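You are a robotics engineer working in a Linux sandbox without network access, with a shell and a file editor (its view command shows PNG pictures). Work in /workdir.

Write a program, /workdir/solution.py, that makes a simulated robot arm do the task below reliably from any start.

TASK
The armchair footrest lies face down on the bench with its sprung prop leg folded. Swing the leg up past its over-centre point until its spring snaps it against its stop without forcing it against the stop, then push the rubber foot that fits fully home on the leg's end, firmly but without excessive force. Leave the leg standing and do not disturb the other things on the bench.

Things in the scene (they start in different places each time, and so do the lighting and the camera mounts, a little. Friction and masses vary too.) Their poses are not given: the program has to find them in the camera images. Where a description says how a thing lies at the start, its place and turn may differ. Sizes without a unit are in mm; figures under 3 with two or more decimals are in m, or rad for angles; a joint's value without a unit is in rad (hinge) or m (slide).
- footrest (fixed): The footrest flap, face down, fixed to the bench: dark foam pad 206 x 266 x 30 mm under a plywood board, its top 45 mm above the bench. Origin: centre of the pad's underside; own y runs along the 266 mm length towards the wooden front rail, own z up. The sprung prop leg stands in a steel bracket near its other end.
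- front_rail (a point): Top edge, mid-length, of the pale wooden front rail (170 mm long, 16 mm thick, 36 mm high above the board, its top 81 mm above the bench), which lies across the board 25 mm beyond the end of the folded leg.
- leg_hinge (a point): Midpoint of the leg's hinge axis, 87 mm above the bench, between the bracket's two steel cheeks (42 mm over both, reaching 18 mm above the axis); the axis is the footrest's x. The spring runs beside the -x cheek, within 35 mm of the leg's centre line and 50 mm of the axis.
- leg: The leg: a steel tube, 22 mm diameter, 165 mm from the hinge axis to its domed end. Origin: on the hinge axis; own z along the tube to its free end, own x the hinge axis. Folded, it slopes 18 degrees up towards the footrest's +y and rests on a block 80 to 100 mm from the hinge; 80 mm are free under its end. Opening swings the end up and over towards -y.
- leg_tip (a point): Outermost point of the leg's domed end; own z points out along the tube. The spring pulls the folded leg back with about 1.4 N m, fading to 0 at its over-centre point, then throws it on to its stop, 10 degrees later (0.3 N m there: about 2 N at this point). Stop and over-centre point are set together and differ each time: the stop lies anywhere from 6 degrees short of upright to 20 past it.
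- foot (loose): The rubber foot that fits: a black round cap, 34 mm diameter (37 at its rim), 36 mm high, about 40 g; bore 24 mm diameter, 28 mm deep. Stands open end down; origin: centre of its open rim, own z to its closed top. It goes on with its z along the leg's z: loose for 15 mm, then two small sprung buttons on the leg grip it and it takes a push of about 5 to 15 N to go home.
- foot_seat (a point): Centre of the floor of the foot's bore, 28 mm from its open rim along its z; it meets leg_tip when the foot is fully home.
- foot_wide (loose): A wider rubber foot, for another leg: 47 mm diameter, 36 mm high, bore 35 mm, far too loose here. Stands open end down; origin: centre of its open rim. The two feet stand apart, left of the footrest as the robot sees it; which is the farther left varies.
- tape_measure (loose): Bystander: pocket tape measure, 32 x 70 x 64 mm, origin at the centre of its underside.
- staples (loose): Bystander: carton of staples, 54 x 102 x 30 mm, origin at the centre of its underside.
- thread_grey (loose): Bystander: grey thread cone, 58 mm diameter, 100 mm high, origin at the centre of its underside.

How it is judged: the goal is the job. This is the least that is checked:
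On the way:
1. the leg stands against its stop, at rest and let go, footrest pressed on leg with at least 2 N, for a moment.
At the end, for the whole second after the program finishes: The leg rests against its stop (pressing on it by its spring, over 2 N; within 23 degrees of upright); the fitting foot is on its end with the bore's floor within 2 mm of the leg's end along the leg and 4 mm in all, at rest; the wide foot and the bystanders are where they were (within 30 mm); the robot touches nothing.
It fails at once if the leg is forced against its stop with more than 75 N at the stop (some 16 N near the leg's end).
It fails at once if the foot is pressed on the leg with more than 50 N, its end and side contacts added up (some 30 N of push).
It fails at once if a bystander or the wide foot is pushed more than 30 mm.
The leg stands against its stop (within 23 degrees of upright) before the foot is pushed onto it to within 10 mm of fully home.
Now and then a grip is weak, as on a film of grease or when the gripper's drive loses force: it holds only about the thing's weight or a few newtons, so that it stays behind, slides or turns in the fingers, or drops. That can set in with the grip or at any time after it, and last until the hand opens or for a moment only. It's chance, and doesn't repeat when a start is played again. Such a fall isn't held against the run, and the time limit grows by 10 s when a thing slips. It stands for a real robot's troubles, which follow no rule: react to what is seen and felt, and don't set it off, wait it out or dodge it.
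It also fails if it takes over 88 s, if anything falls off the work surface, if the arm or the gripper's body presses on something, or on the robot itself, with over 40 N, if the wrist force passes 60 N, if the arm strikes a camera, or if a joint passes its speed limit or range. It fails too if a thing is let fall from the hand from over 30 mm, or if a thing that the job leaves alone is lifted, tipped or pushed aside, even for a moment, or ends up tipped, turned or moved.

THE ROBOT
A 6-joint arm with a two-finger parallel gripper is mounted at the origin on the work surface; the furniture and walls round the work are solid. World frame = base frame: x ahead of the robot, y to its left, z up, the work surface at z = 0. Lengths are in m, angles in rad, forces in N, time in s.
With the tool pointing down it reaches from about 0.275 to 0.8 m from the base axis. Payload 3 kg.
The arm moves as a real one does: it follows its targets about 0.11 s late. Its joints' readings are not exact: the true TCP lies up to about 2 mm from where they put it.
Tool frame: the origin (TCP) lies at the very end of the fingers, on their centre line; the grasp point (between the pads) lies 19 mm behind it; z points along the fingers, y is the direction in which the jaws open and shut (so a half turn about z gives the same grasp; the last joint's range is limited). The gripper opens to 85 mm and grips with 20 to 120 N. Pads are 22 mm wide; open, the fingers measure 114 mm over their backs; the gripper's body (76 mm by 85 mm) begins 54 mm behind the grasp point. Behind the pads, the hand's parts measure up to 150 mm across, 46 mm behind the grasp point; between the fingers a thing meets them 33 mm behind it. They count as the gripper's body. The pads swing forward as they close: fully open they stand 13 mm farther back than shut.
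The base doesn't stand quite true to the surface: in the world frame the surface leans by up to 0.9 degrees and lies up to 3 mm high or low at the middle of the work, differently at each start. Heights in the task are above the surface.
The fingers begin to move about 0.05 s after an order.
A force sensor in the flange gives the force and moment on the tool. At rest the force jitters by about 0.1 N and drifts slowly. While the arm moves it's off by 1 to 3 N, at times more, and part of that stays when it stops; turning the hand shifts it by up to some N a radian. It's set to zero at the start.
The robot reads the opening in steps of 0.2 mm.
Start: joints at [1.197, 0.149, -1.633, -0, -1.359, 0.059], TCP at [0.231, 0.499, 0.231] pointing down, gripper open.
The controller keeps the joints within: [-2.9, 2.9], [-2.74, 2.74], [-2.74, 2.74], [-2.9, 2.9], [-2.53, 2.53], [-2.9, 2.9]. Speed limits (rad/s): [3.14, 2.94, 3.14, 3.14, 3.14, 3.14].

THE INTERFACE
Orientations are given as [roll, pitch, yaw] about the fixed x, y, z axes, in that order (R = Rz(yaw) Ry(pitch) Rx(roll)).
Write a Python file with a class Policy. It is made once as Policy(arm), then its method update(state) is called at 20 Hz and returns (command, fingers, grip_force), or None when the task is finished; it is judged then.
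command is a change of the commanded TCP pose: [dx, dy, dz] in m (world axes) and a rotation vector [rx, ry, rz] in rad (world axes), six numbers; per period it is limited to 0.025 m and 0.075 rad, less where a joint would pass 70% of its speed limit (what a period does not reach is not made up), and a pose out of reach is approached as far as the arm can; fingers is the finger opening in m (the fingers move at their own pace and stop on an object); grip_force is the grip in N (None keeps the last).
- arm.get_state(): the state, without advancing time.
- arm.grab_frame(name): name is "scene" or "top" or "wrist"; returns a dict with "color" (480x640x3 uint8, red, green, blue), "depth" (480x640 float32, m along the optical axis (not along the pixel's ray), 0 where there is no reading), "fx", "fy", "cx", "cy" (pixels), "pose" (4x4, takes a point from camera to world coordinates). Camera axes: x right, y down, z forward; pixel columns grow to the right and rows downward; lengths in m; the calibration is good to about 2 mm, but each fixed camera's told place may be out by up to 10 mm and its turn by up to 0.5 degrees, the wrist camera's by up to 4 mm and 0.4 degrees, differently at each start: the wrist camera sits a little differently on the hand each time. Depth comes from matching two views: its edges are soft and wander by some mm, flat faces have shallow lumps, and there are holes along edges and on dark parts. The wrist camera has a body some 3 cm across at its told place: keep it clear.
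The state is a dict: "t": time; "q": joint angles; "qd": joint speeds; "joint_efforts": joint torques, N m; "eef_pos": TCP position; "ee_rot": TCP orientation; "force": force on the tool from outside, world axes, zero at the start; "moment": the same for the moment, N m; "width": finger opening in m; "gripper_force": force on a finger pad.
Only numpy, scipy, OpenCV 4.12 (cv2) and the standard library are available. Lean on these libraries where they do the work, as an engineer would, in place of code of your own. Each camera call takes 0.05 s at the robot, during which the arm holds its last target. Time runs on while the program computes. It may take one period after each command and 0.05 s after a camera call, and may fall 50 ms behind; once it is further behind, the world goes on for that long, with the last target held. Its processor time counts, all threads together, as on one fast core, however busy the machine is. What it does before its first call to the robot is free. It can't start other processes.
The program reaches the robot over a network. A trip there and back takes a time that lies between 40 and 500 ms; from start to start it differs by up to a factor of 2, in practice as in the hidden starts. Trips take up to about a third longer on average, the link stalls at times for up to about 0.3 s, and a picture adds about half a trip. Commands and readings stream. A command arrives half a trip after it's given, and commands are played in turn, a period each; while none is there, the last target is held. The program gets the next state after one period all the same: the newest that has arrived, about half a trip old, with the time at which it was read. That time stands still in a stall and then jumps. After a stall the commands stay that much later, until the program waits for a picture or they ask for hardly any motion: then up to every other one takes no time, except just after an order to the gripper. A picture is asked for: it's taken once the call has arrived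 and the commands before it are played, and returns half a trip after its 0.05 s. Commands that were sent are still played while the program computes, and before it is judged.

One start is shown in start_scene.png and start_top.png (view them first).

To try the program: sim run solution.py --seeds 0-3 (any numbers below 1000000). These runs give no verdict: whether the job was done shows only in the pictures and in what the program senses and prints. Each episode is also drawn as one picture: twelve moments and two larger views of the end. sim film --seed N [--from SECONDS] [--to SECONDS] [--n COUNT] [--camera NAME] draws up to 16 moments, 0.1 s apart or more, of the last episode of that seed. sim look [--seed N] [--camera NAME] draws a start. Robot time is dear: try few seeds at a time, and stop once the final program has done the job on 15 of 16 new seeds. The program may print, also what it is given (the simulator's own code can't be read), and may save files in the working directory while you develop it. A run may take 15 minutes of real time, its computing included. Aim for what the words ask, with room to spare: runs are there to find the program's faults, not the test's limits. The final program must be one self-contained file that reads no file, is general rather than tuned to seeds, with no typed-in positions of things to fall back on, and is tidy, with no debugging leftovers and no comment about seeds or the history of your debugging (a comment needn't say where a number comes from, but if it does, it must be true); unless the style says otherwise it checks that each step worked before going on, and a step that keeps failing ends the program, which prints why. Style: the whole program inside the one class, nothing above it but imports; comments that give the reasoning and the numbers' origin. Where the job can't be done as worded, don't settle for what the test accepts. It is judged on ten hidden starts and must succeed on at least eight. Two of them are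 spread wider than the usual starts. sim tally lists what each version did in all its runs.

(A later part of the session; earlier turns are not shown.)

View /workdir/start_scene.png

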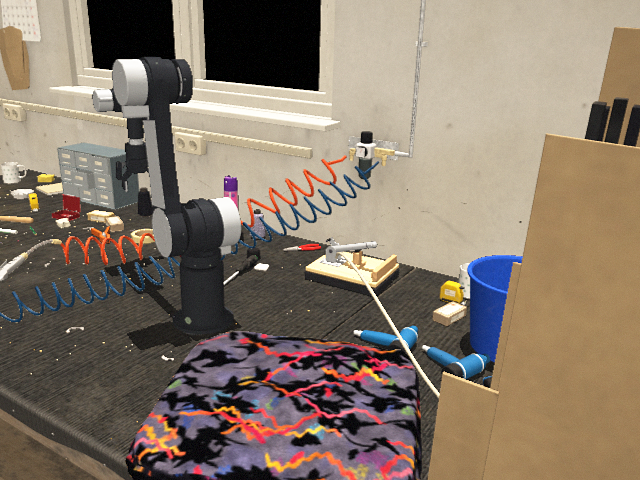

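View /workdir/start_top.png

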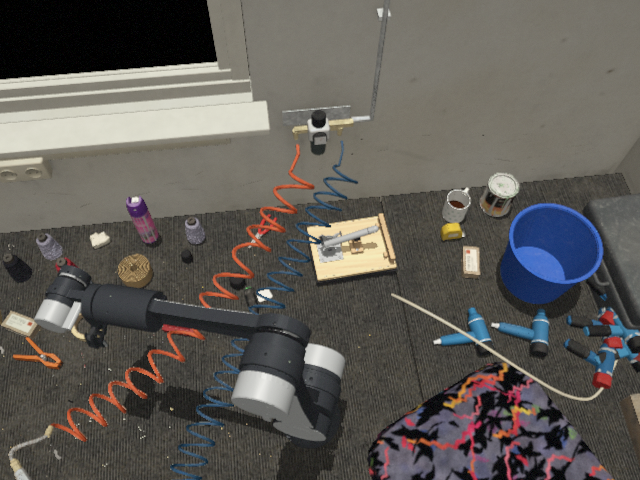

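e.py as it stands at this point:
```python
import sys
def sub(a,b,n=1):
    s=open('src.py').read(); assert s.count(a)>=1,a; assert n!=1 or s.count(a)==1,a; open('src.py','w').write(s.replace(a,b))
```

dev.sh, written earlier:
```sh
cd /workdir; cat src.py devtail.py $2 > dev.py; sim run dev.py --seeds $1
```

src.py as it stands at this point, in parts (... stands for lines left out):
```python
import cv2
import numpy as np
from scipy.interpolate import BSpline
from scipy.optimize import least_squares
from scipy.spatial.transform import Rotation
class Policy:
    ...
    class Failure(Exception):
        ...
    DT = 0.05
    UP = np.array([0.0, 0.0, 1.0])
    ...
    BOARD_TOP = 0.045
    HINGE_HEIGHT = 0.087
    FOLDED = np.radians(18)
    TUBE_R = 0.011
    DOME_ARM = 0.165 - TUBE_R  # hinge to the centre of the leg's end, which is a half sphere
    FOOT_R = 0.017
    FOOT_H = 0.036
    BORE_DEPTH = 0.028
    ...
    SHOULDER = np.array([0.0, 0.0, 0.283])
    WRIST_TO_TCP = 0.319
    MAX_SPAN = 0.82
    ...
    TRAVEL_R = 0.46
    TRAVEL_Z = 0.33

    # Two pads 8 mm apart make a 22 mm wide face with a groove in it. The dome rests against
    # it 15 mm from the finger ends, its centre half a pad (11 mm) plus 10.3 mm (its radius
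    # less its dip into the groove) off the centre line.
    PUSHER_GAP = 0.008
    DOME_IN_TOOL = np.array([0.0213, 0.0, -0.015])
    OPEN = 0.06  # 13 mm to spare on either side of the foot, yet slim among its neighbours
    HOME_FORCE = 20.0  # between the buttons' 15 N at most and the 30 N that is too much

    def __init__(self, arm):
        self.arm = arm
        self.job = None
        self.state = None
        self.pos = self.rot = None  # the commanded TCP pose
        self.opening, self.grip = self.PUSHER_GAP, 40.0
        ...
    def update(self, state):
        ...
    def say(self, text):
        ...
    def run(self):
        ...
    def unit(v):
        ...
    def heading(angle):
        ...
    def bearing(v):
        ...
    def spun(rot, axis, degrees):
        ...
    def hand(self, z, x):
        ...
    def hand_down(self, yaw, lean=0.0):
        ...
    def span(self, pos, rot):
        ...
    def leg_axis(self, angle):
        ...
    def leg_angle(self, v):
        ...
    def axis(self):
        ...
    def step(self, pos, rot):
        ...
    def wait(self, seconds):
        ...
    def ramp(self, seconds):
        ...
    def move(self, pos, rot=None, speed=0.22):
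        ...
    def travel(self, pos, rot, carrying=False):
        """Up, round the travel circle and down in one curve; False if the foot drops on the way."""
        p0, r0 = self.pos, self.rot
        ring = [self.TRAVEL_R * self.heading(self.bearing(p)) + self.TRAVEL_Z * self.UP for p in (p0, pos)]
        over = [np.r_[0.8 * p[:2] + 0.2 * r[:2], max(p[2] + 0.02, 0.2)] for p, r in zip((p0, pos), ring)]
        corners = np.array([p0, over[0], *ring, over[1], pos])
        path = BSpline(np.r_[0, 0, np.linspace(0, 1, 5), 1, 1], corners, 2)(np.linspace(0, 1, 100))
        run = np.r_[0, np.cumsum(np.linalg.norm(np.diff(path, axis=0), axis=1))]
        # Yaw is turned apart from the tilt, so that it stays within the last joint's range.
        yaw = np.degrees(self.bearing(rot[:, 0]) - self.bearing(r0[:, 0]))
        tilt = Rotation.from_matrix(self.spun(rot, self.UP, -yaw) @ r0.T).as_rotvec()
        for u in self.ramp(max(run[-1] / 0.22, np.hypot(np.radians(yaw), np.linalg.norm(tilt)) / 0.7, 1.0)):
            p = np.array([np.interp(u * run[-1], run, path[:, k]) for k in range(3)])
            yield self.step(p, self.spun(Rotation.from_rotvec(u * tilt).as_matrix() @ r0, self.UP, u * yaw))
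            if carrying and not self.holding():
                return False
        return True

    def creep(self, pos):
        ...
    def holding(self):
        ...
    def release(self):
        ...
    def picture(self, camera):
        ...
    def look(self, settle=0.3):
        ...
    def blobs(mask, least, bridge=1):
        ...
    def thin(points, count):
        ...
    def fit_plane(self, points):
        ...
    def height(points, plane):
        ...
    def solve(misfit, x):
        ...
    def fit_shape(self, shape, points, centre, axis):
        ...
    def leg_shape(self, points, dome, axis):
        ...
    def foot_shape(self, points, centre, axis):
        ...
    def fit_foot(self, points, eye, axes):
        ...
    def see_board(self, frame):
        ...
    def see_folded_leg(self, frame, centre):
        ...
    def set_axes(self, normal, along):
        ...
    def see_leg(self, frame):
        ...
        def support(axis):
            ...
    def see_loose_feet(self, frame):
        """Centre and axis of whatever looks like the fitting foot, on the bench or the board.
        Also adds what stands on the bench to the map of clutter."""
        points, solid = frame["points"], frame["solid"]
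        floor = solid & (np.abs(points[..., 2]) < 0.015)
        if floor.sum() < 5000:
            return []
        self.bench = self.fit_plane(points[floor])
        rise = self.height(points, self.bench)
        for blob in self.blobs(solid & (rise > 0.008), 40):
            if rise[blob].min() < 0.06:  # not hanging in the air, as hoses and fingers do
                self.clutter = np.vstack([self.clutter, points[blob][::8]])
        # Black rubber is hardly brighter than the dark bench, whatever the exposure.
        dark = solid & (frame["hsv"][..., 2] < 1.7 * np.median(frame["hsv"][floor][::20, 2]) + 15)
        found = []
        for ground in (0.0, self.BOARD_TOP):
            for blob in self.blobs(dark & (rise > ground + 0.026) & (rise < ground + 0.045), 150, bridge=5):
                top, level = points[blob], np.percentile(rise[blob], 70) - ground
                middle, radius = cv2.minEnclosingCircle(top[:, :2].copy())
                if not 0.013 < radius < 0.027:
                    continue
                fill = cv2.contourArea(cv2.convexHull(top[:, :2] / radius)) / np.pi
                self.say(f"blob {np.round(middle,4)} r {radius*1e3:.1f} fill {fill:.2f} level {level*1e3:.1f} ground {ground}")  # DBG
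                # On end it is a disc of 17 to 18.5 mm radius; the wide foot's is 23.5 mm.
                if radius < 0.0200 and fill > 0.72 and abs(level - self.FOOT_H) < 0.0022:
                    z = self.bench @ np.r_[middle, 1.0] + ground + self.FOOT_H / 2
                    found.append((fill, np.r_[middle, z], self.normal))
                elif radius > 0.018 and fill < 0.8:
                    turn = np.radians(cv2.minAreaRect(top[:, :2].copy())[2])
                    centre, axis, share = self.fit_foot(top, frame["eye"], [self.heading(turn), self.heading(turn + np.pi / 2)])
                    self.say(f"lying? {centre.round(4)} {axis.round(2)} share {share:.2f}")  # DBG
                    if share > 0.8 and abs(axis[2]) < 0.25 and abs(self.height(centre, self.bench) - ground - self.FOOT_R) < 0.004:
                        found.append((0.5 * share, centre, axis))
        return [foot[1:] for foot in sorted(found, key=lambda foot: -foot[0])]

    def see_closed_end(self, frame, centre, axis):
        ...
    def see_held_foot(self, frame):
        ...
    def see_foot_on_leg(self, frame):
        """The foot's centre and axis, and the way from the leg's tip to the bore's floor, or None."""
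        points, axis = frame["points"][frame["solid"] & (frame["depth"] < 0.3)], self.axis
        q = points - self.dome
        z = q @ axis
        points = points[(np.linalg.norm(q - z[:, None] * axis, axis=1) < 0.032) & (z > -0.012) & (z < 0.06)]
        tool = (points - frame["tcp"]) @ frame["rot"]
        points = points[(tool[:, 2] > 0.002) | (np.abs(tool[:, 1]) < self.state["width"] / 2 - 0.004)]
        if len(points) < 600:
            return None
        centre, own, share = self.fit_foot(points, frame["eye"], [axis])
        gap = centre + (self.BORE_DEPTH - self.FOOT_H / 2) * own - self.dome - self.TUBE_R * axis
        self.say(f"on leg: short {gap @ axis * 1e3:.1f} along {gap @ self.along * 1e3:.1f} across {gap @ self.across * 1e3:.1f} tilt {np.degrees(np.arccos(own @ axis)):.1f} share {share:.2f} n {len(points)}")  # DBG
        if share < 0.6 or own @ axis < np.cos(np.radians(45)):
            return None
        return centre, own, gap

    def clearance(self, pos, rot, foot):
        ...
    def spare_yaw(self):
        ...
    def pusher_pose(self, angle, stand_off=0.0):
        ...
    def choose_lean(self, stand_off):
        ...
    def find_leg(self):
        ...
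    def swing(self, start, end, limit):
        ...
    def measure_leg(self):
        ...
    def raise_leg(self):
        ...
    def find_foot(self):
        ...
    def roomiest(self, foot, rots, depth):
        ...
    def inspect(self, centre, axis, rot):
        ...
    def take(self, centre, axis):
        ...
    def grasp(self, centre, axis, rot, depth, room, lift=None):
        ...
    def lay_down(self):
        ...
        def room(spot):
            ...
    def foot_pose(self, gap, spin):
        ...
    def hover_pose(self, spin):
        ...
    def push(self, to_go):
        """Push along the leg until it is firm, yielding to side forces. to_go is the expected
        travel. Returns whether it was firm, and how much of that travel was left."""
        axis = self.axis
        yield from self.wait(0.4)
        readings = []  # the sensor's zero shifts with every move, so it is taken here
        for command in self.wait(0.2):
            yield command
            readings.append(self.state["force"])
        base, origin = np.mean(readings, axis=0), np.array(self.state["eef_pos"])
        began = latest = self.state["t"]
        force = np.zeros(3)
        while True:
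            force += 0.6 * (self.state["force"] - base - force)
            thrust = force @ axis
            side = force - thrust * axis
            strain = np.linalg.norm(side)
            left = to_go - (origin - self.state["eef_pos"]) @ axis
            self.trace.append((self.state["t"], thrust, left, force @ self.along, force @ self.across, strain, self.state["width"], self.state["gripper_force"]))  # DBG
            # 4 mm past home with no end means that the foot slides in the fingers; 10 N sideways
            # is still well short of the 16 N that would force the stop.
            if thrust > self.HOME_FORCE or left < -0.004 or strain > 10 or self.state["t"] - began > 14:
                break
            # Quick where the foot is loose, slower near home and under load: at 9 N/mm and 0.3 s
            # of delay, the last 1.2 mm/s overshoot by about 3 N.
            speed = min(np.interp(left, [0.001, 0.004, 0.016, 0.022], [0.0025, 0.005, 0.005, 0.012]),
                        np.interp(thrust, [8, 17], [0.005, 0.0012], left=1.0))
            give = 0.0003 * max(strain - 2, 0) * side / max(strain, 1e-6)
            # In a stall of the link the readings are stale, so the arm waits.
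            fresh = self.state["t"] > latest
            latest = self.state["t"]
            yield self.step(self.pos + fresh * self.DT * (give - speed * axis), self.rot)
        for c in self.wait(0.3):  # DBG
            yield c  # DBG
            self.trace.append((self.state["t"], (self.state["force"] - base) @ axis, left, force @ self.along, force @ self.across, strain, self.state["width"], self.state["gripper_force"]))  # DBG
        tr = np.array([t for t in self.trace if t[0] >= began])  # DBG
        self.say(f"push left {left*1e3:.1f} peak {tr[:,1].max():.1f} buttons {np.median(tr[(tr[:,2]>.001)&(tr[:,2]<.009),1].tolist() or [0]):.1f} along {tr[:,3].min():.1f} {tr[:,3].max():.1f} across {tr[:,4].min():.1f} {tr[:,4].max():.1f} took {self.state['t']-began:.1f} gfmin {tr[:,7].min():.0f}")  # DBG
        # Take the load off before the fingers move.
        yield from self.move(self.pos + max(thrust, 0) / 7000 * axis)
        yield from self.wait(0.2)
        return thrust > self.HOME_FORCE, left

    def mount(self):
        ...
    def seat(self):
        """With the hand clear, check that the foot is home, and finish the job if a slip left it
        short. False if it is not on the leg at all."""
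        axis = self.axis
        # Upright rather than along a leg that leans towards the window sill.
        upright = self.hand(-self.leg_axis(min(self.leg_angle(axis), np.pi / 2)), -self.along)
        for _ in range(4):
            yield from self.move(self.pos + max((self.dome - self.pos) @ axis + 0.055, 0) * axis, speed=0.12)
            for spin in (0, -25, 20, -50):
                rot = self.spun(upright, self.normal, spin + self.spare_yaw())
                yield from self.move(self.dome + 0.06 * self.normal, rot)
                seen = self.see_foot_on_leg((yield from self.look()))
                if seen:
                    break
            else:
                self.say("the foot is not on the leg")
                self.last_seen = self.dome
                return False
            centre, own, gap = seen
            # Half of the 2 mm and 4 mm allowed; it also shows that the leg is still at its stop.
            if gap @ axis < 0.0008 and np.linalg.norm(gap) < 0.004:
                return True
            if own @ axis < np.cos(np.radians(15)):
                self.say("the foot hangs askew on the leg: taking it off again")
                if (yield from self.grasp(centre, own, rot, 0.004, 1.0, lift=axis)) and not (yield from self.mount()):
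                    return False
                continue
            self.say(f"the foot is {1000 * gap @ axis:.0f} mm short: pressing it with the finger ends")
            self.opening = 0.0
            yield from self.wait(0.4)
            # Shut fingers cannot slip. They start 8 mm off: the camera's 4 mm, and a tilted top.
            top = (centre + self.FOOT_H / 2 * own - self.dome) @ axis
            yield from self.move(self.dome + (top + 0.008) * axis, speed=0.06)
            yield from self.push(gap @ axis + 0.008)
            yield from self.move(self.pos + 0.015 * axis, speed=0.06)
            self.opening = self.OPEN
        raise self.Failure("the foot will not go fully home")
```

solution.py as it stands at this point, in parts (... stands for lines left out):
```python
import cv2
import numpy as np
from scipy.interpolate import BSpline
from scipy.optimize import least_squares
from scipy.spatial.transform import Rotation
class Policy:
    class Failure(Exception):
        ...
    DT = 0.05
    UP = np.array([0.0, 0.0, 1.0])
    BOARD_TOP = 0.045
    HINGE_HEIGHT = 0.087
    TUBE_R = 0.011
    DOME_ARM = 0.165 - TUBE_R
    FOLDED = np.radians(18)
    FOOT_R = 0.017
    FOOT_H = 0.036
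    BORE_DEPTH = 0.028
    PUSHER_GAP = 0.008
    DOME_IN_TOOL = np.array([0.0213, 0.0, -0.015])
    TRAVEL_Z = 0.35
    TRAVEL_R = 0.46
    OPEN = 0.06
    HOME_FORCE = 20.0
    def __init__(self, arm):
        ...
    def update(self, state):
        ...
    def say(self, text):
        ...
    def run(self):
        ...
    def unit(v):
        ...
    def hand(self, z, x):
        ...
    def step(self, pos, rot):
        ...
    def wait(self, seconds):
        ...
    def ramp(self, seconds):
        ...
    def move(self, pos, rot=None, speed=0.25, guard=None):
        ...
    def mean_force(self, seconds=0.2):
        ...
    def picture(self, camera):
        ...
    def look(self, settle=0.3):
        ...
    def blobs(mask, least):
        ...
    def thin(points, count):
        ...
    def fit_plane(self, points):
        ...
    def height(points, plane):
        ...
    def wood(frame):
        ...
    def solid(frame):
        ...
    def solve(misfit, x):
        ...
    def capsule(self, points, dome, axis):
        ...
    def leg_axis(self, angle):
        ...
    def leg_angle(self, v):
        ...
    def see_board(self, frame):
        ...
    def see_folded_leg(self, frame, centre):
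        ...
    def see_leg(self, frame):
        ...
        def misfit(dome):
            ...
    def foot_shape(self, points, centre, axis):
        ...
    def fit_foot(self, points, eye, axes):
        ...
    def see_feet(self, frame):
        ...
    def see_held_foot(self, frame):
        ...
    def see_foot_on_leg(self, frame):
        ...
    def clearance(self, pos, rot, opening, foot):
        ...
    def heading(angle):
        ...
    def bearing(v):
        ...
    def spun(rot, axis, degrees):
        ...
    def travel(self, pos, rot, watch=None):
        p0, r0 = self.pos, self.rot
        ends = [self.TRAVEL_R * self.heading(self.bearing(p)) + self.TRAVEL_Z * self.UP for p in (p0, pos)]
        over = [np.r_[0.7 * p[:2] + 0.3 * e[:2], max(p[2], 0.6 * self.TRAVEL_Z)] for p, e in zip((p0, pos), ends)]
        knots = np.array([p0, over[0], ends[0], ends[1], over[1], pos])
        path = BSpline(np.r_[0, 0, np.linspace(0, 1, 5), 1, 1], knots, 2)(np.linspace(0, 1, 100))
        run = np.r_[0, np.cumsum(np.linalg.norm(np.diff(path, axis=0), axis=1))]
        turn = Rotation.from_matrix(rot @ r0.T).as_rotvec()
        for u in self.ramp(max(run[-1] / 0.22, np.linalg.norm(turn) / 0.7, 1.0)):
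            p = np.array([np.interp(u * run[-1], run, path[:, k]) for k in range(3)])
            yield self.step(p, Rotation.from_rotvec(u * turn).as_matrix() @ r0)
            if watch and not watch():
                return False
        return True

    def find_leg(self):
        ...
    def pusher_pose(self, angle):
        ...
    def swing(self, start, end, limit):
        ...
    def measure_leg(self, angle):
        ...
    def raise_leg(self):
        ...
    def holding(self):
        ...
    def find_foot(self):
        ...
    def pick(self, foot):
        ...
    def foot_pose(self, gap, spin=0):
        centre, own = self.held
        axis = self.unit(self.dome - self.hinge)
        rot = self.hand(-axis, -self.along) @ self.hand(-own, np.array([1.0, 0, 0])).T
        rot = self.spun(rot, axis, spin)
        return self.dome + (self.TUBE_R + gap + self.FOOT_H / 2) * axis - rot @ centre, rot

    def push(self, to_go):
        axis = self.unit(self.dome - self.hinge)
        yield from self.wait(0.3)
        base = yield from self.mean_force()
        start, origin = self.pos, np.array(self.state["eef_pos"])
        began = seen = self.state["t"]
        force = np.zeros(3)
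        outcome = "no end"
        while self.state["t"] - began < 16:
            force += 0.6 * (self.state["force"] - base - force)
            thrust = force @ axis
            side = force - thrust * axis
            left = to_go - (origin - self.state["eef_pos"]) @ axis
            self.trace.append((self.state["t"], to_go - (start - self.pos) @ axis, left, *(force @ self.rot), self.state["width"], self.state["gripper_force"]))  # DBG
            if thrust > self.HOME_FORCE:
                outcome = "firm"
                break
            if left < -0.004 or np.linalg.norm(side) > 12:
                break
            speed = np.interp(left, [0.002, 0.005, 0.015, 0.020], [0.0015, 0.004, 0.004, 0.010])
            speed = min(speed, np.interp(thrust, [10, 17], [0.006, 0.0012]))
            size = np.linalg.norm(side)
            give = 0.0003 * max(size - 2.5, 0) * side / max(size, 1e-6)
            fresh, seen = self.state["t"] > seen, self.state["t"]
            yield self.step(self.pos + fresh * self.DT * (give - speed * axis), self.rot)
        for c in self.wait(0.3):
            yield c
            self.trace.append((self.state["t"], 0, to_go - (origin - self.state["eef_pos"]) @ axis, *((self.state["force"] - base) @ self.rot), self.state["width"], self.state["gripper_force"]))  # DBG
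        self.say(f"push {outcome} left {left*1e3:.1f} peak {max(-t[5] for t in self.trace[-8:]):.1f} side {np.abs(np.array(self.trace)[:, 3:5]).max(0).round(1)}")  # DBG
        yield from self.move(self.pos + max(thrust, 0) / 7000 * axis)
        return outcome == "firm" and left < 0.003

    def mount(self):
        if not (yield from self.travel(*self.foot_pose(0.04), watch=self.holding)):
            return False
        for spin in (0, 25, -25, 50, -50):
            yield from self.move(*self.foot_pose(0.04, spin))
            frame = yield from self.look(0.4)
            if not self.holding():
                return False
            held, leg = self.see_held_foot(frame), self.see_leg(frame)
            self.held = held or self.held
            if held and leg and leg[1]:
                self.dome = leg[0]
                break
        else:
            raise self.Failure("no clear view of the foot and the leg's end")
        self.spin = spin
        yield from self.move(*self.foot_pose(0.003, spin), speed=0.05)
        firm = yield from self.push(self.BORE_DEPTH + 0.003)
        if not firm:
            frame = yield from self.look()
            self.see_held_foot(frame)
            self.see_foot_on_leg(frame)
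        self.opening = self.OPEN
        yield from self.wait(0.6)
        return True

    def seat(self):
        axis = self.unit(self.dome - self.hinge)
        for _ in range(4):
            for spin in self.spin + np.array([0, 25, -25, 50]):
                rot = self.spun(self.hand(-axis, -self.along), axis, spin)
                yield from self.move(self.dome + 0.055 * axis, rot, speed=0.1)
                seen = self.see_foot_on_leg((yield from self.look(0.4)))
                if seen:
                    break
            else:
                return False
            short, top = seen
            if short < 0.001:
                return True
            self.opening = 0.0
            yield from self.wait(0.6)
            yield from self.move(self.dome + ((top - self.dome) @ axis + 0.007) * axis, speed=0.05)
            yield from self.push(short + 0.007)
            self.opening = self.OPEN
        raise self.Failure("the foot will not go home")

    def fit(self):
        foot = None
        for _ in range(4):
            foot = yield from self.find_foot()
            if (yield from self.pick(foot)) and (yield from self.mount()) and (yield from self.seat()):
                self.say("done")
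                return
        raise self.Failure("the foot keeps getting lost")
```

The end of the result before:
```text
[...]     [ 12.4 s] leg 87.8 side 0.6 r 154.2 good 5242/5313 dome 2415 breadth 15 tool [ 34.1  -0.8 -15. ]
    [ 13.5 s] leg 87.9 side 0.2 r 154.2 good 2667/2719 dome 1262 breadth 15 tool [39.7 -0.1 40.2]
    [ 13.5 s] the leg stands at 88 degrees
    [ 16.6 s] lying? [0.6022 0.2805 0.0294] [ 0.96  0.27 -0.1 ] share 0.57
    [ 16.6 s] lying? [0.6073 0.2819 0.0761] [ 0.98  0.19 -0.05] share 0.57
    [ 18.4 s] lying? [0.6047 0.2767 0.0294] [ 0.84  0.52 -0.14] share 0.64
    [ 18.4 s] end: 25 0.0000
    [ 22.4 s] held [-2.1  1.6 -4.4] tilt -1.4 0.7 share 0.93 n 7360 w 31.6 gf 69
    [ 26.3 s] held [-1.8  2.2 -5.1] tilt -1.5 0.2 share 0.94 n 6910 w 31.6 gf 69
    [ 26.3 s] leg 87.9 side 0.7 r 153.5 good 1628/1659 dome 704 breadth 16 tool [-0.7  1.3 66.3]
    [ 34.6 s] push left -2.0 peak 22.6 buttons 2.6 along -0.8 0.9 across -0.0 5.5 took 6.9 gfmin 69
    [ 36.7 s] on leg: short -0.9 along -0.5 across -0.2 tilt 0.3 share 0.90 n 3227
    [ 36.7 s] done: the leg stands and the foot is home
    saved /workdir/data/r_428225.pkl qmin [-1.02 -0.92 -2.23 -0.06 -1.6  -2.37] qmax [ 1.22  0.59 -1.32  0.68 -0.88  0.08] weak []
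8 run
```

```bash
cd /workdir; cat > v7.py <<'E'
import pickle,glob,numpy as np,cv2,os
im=np.full((1000,1500,3),255,np.uint8)
fs=sorted(glob.glob('data/r_*'),key=os.path.getmtime)[-9:]
for i,n in enumerate(fs):
    t=np.array(pickle.load(open(n,'rb'))[2]);ox,oy=(i%3)*500,(i//3)*330
    if not len(t):continue
    X=lambda l:(ox+20+(31-l*1e3)*13).astype(int);Y=lambda f:(oy+290-f*11).astype(int)
    for f in range(0,26,5): cv2.line(im,(ox+20,oy+290-f*11),(ox+490,oy+290-f*11),(220,220,220))
    cv2.line(im,(ox+20+31*13,oy),(ox+20+31*13,oy+300),(200,200,200))
    for c,col in((1,(0,0,255)),(5,(255,0,0))): cv2.polylines(im,[np.c_[X(t[:,2]),Y(t[:,c])].astype(np.int32)],False,col)
cv2.imwrite('a.png',im)
E
python3 v7.py; grep drawn o.txt
```

View /workdir/a.png

```bash
cd /workdir; cp $(ls -t pics/film_*_6.png | head -1) b.png
```

View /workdir/b.png

```text
seed 3 drawn, picture: /workdir/pics/film_24_3.png
seed 5 drawn, picture: /workdir/pics/film_24_5.png
seed 6 drawn, picture: /workdir/pics/film_24_6.png
seed 7 drawn, picture: /workdir/pics/film_24_7.png
seed 8 drawn, picture: /workdir/pics/film_24_8.png
seed 9 drawn, picture: /workdir/pics/film_24_9.png
seed 10 drawn, picture: /workdir/pics/film_24_10.png
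seed 11 drawn, picture: /workdir/pics/film_24_11.png
```

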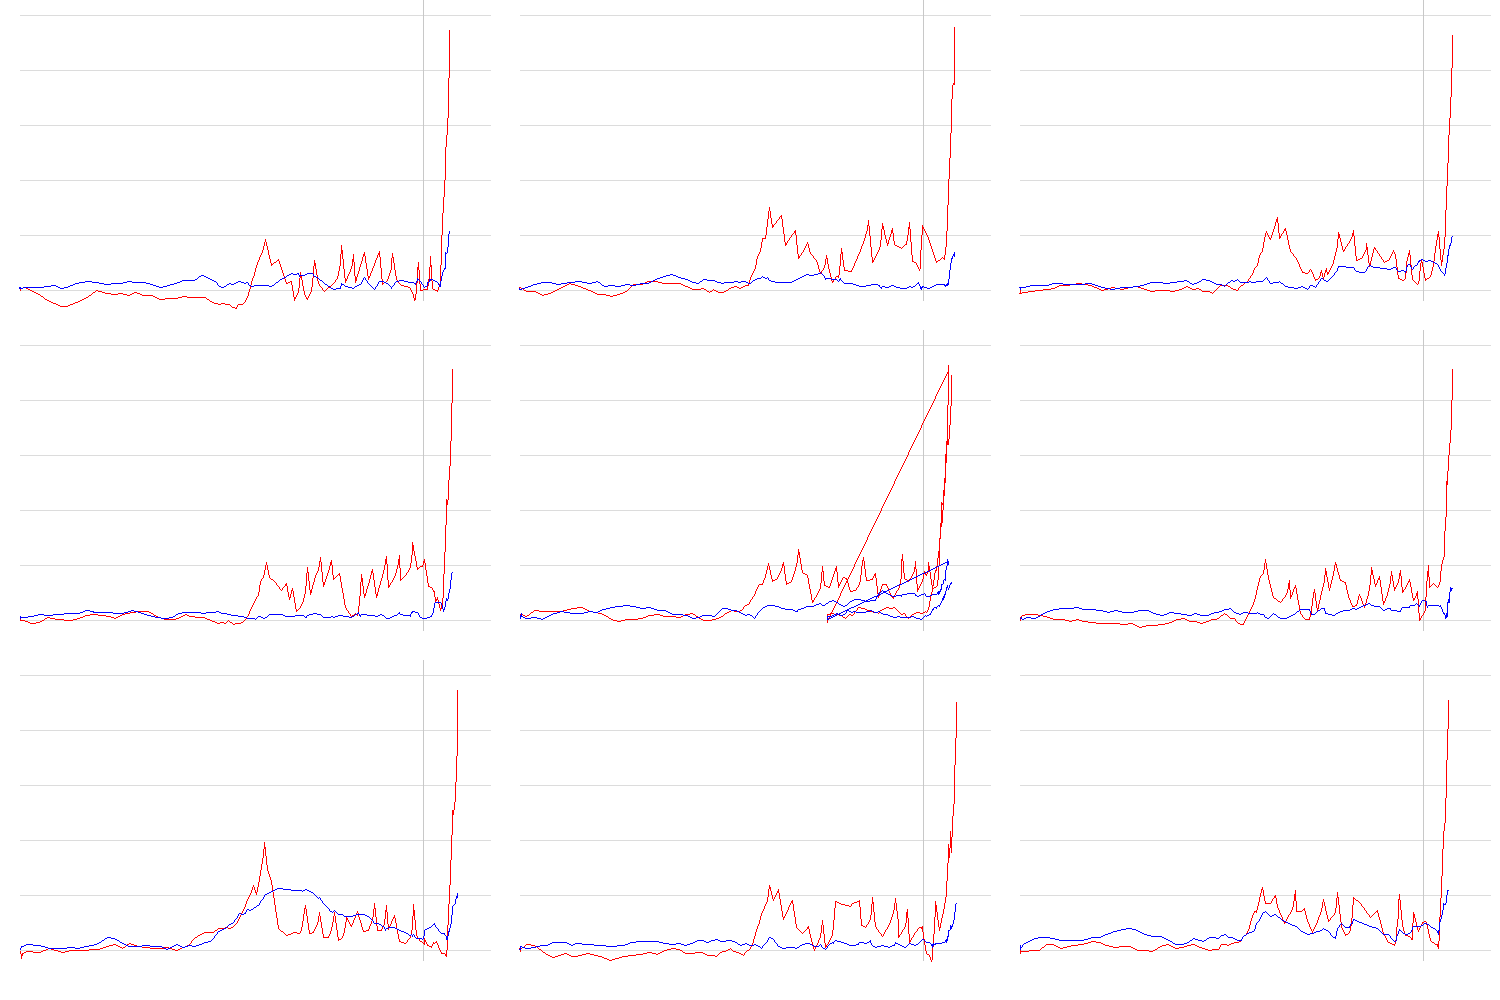

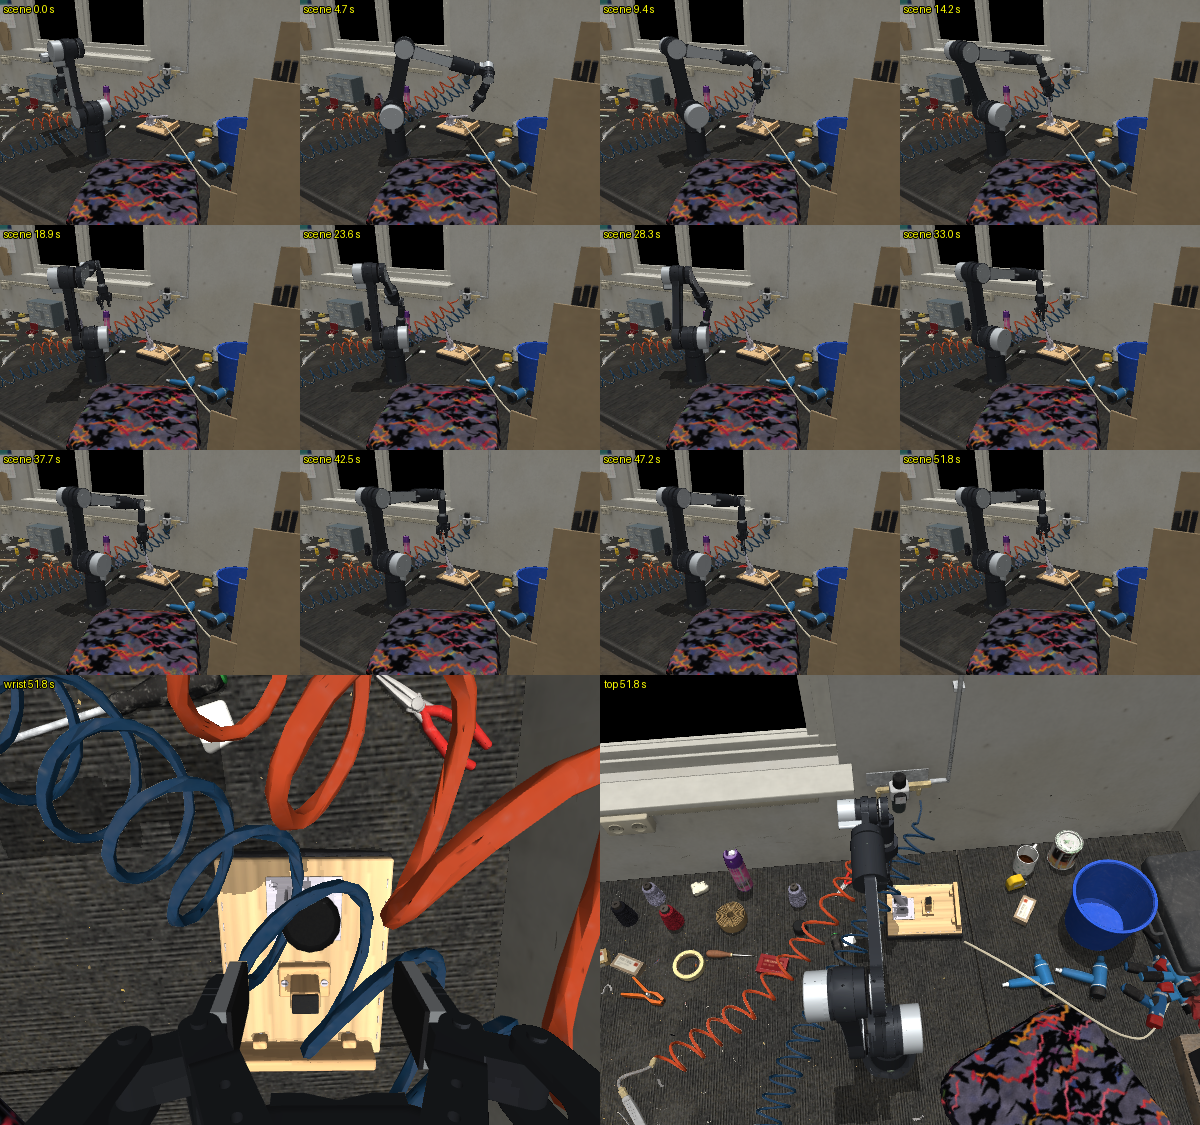

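```bash
cd /workdir; python3 - <<'E'
from e import sub
sub("    HOME_FORCE = 20.0  # between the buttons' 15 N at most and the 30 N that is too much\n","    HOME_FORCE = 16.0  # just over the buttons' 15 N at most, and far from the 30 N that is too much\n")
sub("def push(self, to_go):","def push(self, to_go, limit):")
sub("Push along the leg until it is firm, yielding","Push along the leg up to a limit force, yielding")
sub("Returns whether it was firm,","Returns whether the limit was reached,")
sub("thrust > self.HOME_FORCE or left < -0.004","thrust > limit or left < -0.005")
sub("# 4 mm past home","# 5 mm past home")
sub("np.interp(thrust, [8, 17], [0.005, 0.0012], left=1.0)","np.interp(thrust, [limit - 10, limit - 3], [0.005, 0.0012], left=1.0)")
sub("return thrust > self.HOME_FORCE, left","return thrust > limit, left")
sub("self.push(self.BORE_DEPTH + 0.003)","self.push(self.BORE_DEPTH + 0.003, self.HOME_FORCE)")
sub("self.push(gap @ axis + 0.008)","self.push(gap @ axis + 0.008, self.HOME_FORCE + 2 * attempt)")
sub('''        for _ in range(4):
            yield from self.move(self.pos + max(''','''        for attempt in range(4):
            yield from self.move(self.pos + max(''')
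sub('''            # Half of the 2 mm and 4 mm allowed; it also shows that the leg is still at its stop.
            if gap @ axis < 0.0008 and np.linalg.norm(gap) < 0.004:''','''            # A foot pressed right home measures about -0.7 mm, so this is 1 mm of the 2 allowed.
            # Within 8 mm (3 degrees) to the side, the leg is still at its stop.
            if gap @ axis < 0.0004 and np.linalg.norm(gap) < 0.008:''')
sub('''        if share < 0.6 or own @ axis < np.cos(np.radians(45)):
''','''        # What seems to be well past home is the bare leg.
        if share < 0.6 or own @ axis < np.cos(np.radians(45)) or gap @ axis < -0.003:
''')
sub('''        corners = np.array([p0, over[0], *ring, over[1], pos])
        path = BSpline(np.r_[0, 0, np.linspace(0, 1, 5), 1, 1], corners, 2)''','''        corners = np.array([p0, over[0], *ring, over[1], pos])
        path = BSpline(np.r_[0, 0, np.linspace(0, 1, 6), 1, 1], corners, 2)''')
sub('''for p in (p0, pos)]
        over = [np.r_[0.8 * p[:2] + 0.2 * r[:2], max(p[2] + 0.02, 0.2)] for p, r in zip((p0, pos), ring)]''','''
                for a in np.linspace(self.bearing(p0), self.bearing(pos), 3)]
        over = [np.r_[0.8 * p[:2] + 0.2 * r[:2], max(p[2] + 0.02, 0.2)] for p, r in zip((p0, pos), ring[::2])]''')
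sub("self.heading(self.bearing(p)) + self.TRAVEL_Z * self.UP \n","self.heading(a) + self.TRAVEL_Z * self.UP\n")
sub('''                if not 0.013 < radius < 0.027:
''','''                if not 0.013 < radius < 0.027 or (ground and np.linalg.norm(middle - self.hinge[:2]) > 0.22):
''')
E
cat > inj.py <<'E'

_Dev=Policy
class Policy(_Dev):
    MODE='@MODE@'
    _k=None
    def mount(s):
        s._m=getattr(s,'_m',None) or s.state['t']
        return (yield from super().mount())
    def update(s,st):
        r=super().update(st)
        if r is None: return r
        if s._k is None and hasattr(s,'_m'):
            dt=st['t']-s._m
            if (s.MODE=='early' and dt>0.9) or (s.MODE=='mid' and dt>1.8) or (s.MODE=='late' and dt>2.9) or (s.MODE=='push' and s.trace and s.trace[-1][2]<.015):
                s._k=st['t']; print('INJECT',s._k,st['eef_pos'])
        if s._k is not None and st['t']-s._k<(.35 if s.MODE!='push' else 3.5): return r[0],.038,r[2]
        return r
E
sed 's/@MODE@/mid/' inj.py > i.py; sh dev.sh 12-13 i.py | grep -v "blob\|drawn\|\] leg "
```

```text
seed 12: ran (30.57 s, 0.47 s of it while the program computed)
  peaks (forces smoothed over 0.04 s; joint_speed as a share of its limit): {'wrist_N': 13.06, 'joint_speed': 0.41}
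  printed:
    [  0.1 s] board [0.26  0.217] rail 234 [-0.039 -0.081]
    [  5.3 s] hinge [ 0.5022 -0.1736  0.0923] centre [ 0.495 -0.246  0.045] yaw 78.8 top 78.3 lean (58, 18)
    [ 14.0 s] the leg stands at 94 degrees
    [ 16.8 s] lying? [0.6051 0.3636 0.0336] [ 0.96  0.24 -0.17] share 0.58
    [ 16.8 s] room [0.02  0.02  0.02  0.02  0.02  0.019 0.02  0.009 0.02 ]
    [ 18.6 s] lying? [0.4573 0.2709 0.0212] [-0.82  0.57  0.04] share 0.43
    [ 18.6 s] end: 25 0.0001
    [ 18.6 s] room [0.02  0.02  0.02  0.02  0.02  0.018 0.02  0.009 0.02 ]
    [ 22.4 s] held [-0.7  0.9 -4.3] tilt 3.0 0.3 share 0.92 n 7179 w 31.2 gf 69
    INJECT 24.25 [0.44253652 0.16266798 0.32084323]
    [ 24.9 s] the foot has dropped
    [ 26.0 s] lying? [0.4508 0.2597 0.0216] [ 0.85 -0.52 -0.06] share 0.50
    [ 27.4 s] lying? [0.4014 0.1423 0.02  ] [ 0.91  0.4  -0.12] share 0.81
    [ 27.4 s] lying? [ 0.5105 -0.5223  0.0399] [ 0.6   0.79 -0.1 ] share 0.86
    [ 27.4 s] lying? [ 0.4409 -0.2967  0.0653] [-0.97  0.23 -0.1 ] share 0.86
    [ 29.1 s] lying? [ 0.4415 -0.2993  0.0658] [-0.98  0.2  -0.08] share 0.94
    [ 29.1 s] end: 16 0.0148
    [ 29.1 s] room [-0.004]
    [ 29.1 s] the foot lies awkwardly: turning it
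    [ 29.1 s] room [-0.004 -0.004 -0.012 -0.003 -0.019]
    [ 29.1 s] giving up: there is no room for the fingers round the foot
    saved /workdir/data/r_431864.pkl qmin [-0.99 -0.48 -2.   -0.05 -1.56 -2.46] qmax [ 1.22  0.57 -1.49  0.67 -0.96  0.07] weak []
seed 13: ran (69.85 s, 0.62 s of it while the program computed)
  peaks (forces smoothed over 0.04 s; joint_speed as a share of its limit): {'wrist_N': 16.17, 'joint_speed': 0.46}
  printed:
    [  0.1 s] board [0.264 0.215] rail 275 [-0.017 -0.093]
    [  5.7 s] hinge [ 0.5769 -0.2498  0.0892] centre [ 0.578 -0.322  0.045] yaw 81.7 top 81.1 lean (58, 18)
    [ 12.8 s] the leg stands at 87 degrees
    [ 16.1 s] lying? [0.5213 0.3618 0.0232] [ 0.98 -0.18 -0.01] share 0.58
    [ 16.1 s] room [0.015 0.019 0.019 0.015 0.02  0.017 0.017 0.017 0.02 ]
    [ 17.7 s] lying? [0.6271 0.2819 0.038 ] [ 0.65  0.45 -0.61] share 0.52
    [ 17.7 s] end: 25 0.0000
    [ 17.7 s] room [0.013 0.018 0.02  0.015 0.02  0.018 0.016 0.018 0.02 ]
    [ 21.9 s] held [ 0.3  3.2 -4.7] tilt -0.7 0.3 share 0.92 n 7390 w 31.6 gf 69
    INJECT 23.9333 [0.42363757 0.18396266 0.32549192]
    [ 24.6 s] the foot has dropped
    [ 27.3 s] lying? [0.0442 0.0029 0.0333] [1.   0.06 0.02] share 0.82
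    [ 29.1 s] lying? [0.5469 0.2677 0.0195] [-0.87  0.49 -0.02] share 0.80
    [ 30.4 s] lying? [0.5206 0.3631 0.0231] [-0.92  0.38  0.  ] share 0.58
    [ 30.4 s] lying? [0.5466 0.2687 0.0193] [-0.86  0.51 -0.02] share 0.85
    [ 32.6 s] lying? [0.5424 0.2723 0.0187] [-0.86  0.51 -0.03] share 0.94
    [ 32.6 s] lying? [0.5127 0.4701 0.0319] [-0.78  0.23 -0.58] share 0.94
    [ 32.6 s] end: 24 -0.0043
    [ 32.6 s] room [-0.01]
    [ 32.6 s] the foot lies awkwardly: turning it
    [ 32.6 s] room [ 0.009 -0.01   0.001 -0.02  -0.007]
    [ 36.6 s] held [ 0.8  2.7 -8.3] tilt 91.3 -0.3 share 0.90 n 8486 w 31.8 gf 69
    [ 36.6 s] spot [ 0.499 -0.029  0.017] room 0.025
    [ 46.9 s] lying? [ 0.5021 -0.0352  0.0184] [-0.15  0.99 -0.06] share 0.88
    [ 49.0 s] lying? [ 0.5005 -0.0298  0.0179] [-0.16  0.99 -0.04] share 0.93
    [ 49.0 s] end: 25 -0.0046
    [ 49.0 s] room [0.02]
    [ 53.4 s] held [ 0.6  3.1 -5.9] tilt 51.9 -0.6 share 0.90 n 6823 w 31.6 gf 69
    [ 56.6 s] held [ 0.8  2.9 -6. ] tilt 51.6 0.6 share 0.92 n 6807 w 31.6 gf 69
    [ 65.1 s] push left -1.4 peak 16.4 buttons 3.2 along -0.6 2.0 across -0.5 4.6 took 7.1 gfmin 69
    [ 68.5 s] on leg: short -1.8 along -2.2 across -0.5 tilt 2.6 share 0.90 n 3430
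    [ 68.5 s] done: the leg stands and the foot is home
    saved /workdir/data/r_377432.pkl qmin [-0.95 -0.46 -2.05 -0.81 -1.62 -2.39] qmax [ 1.22  0.72 -1.1   0.97 -0.9   0.07] weak [20.3]
2 run
```

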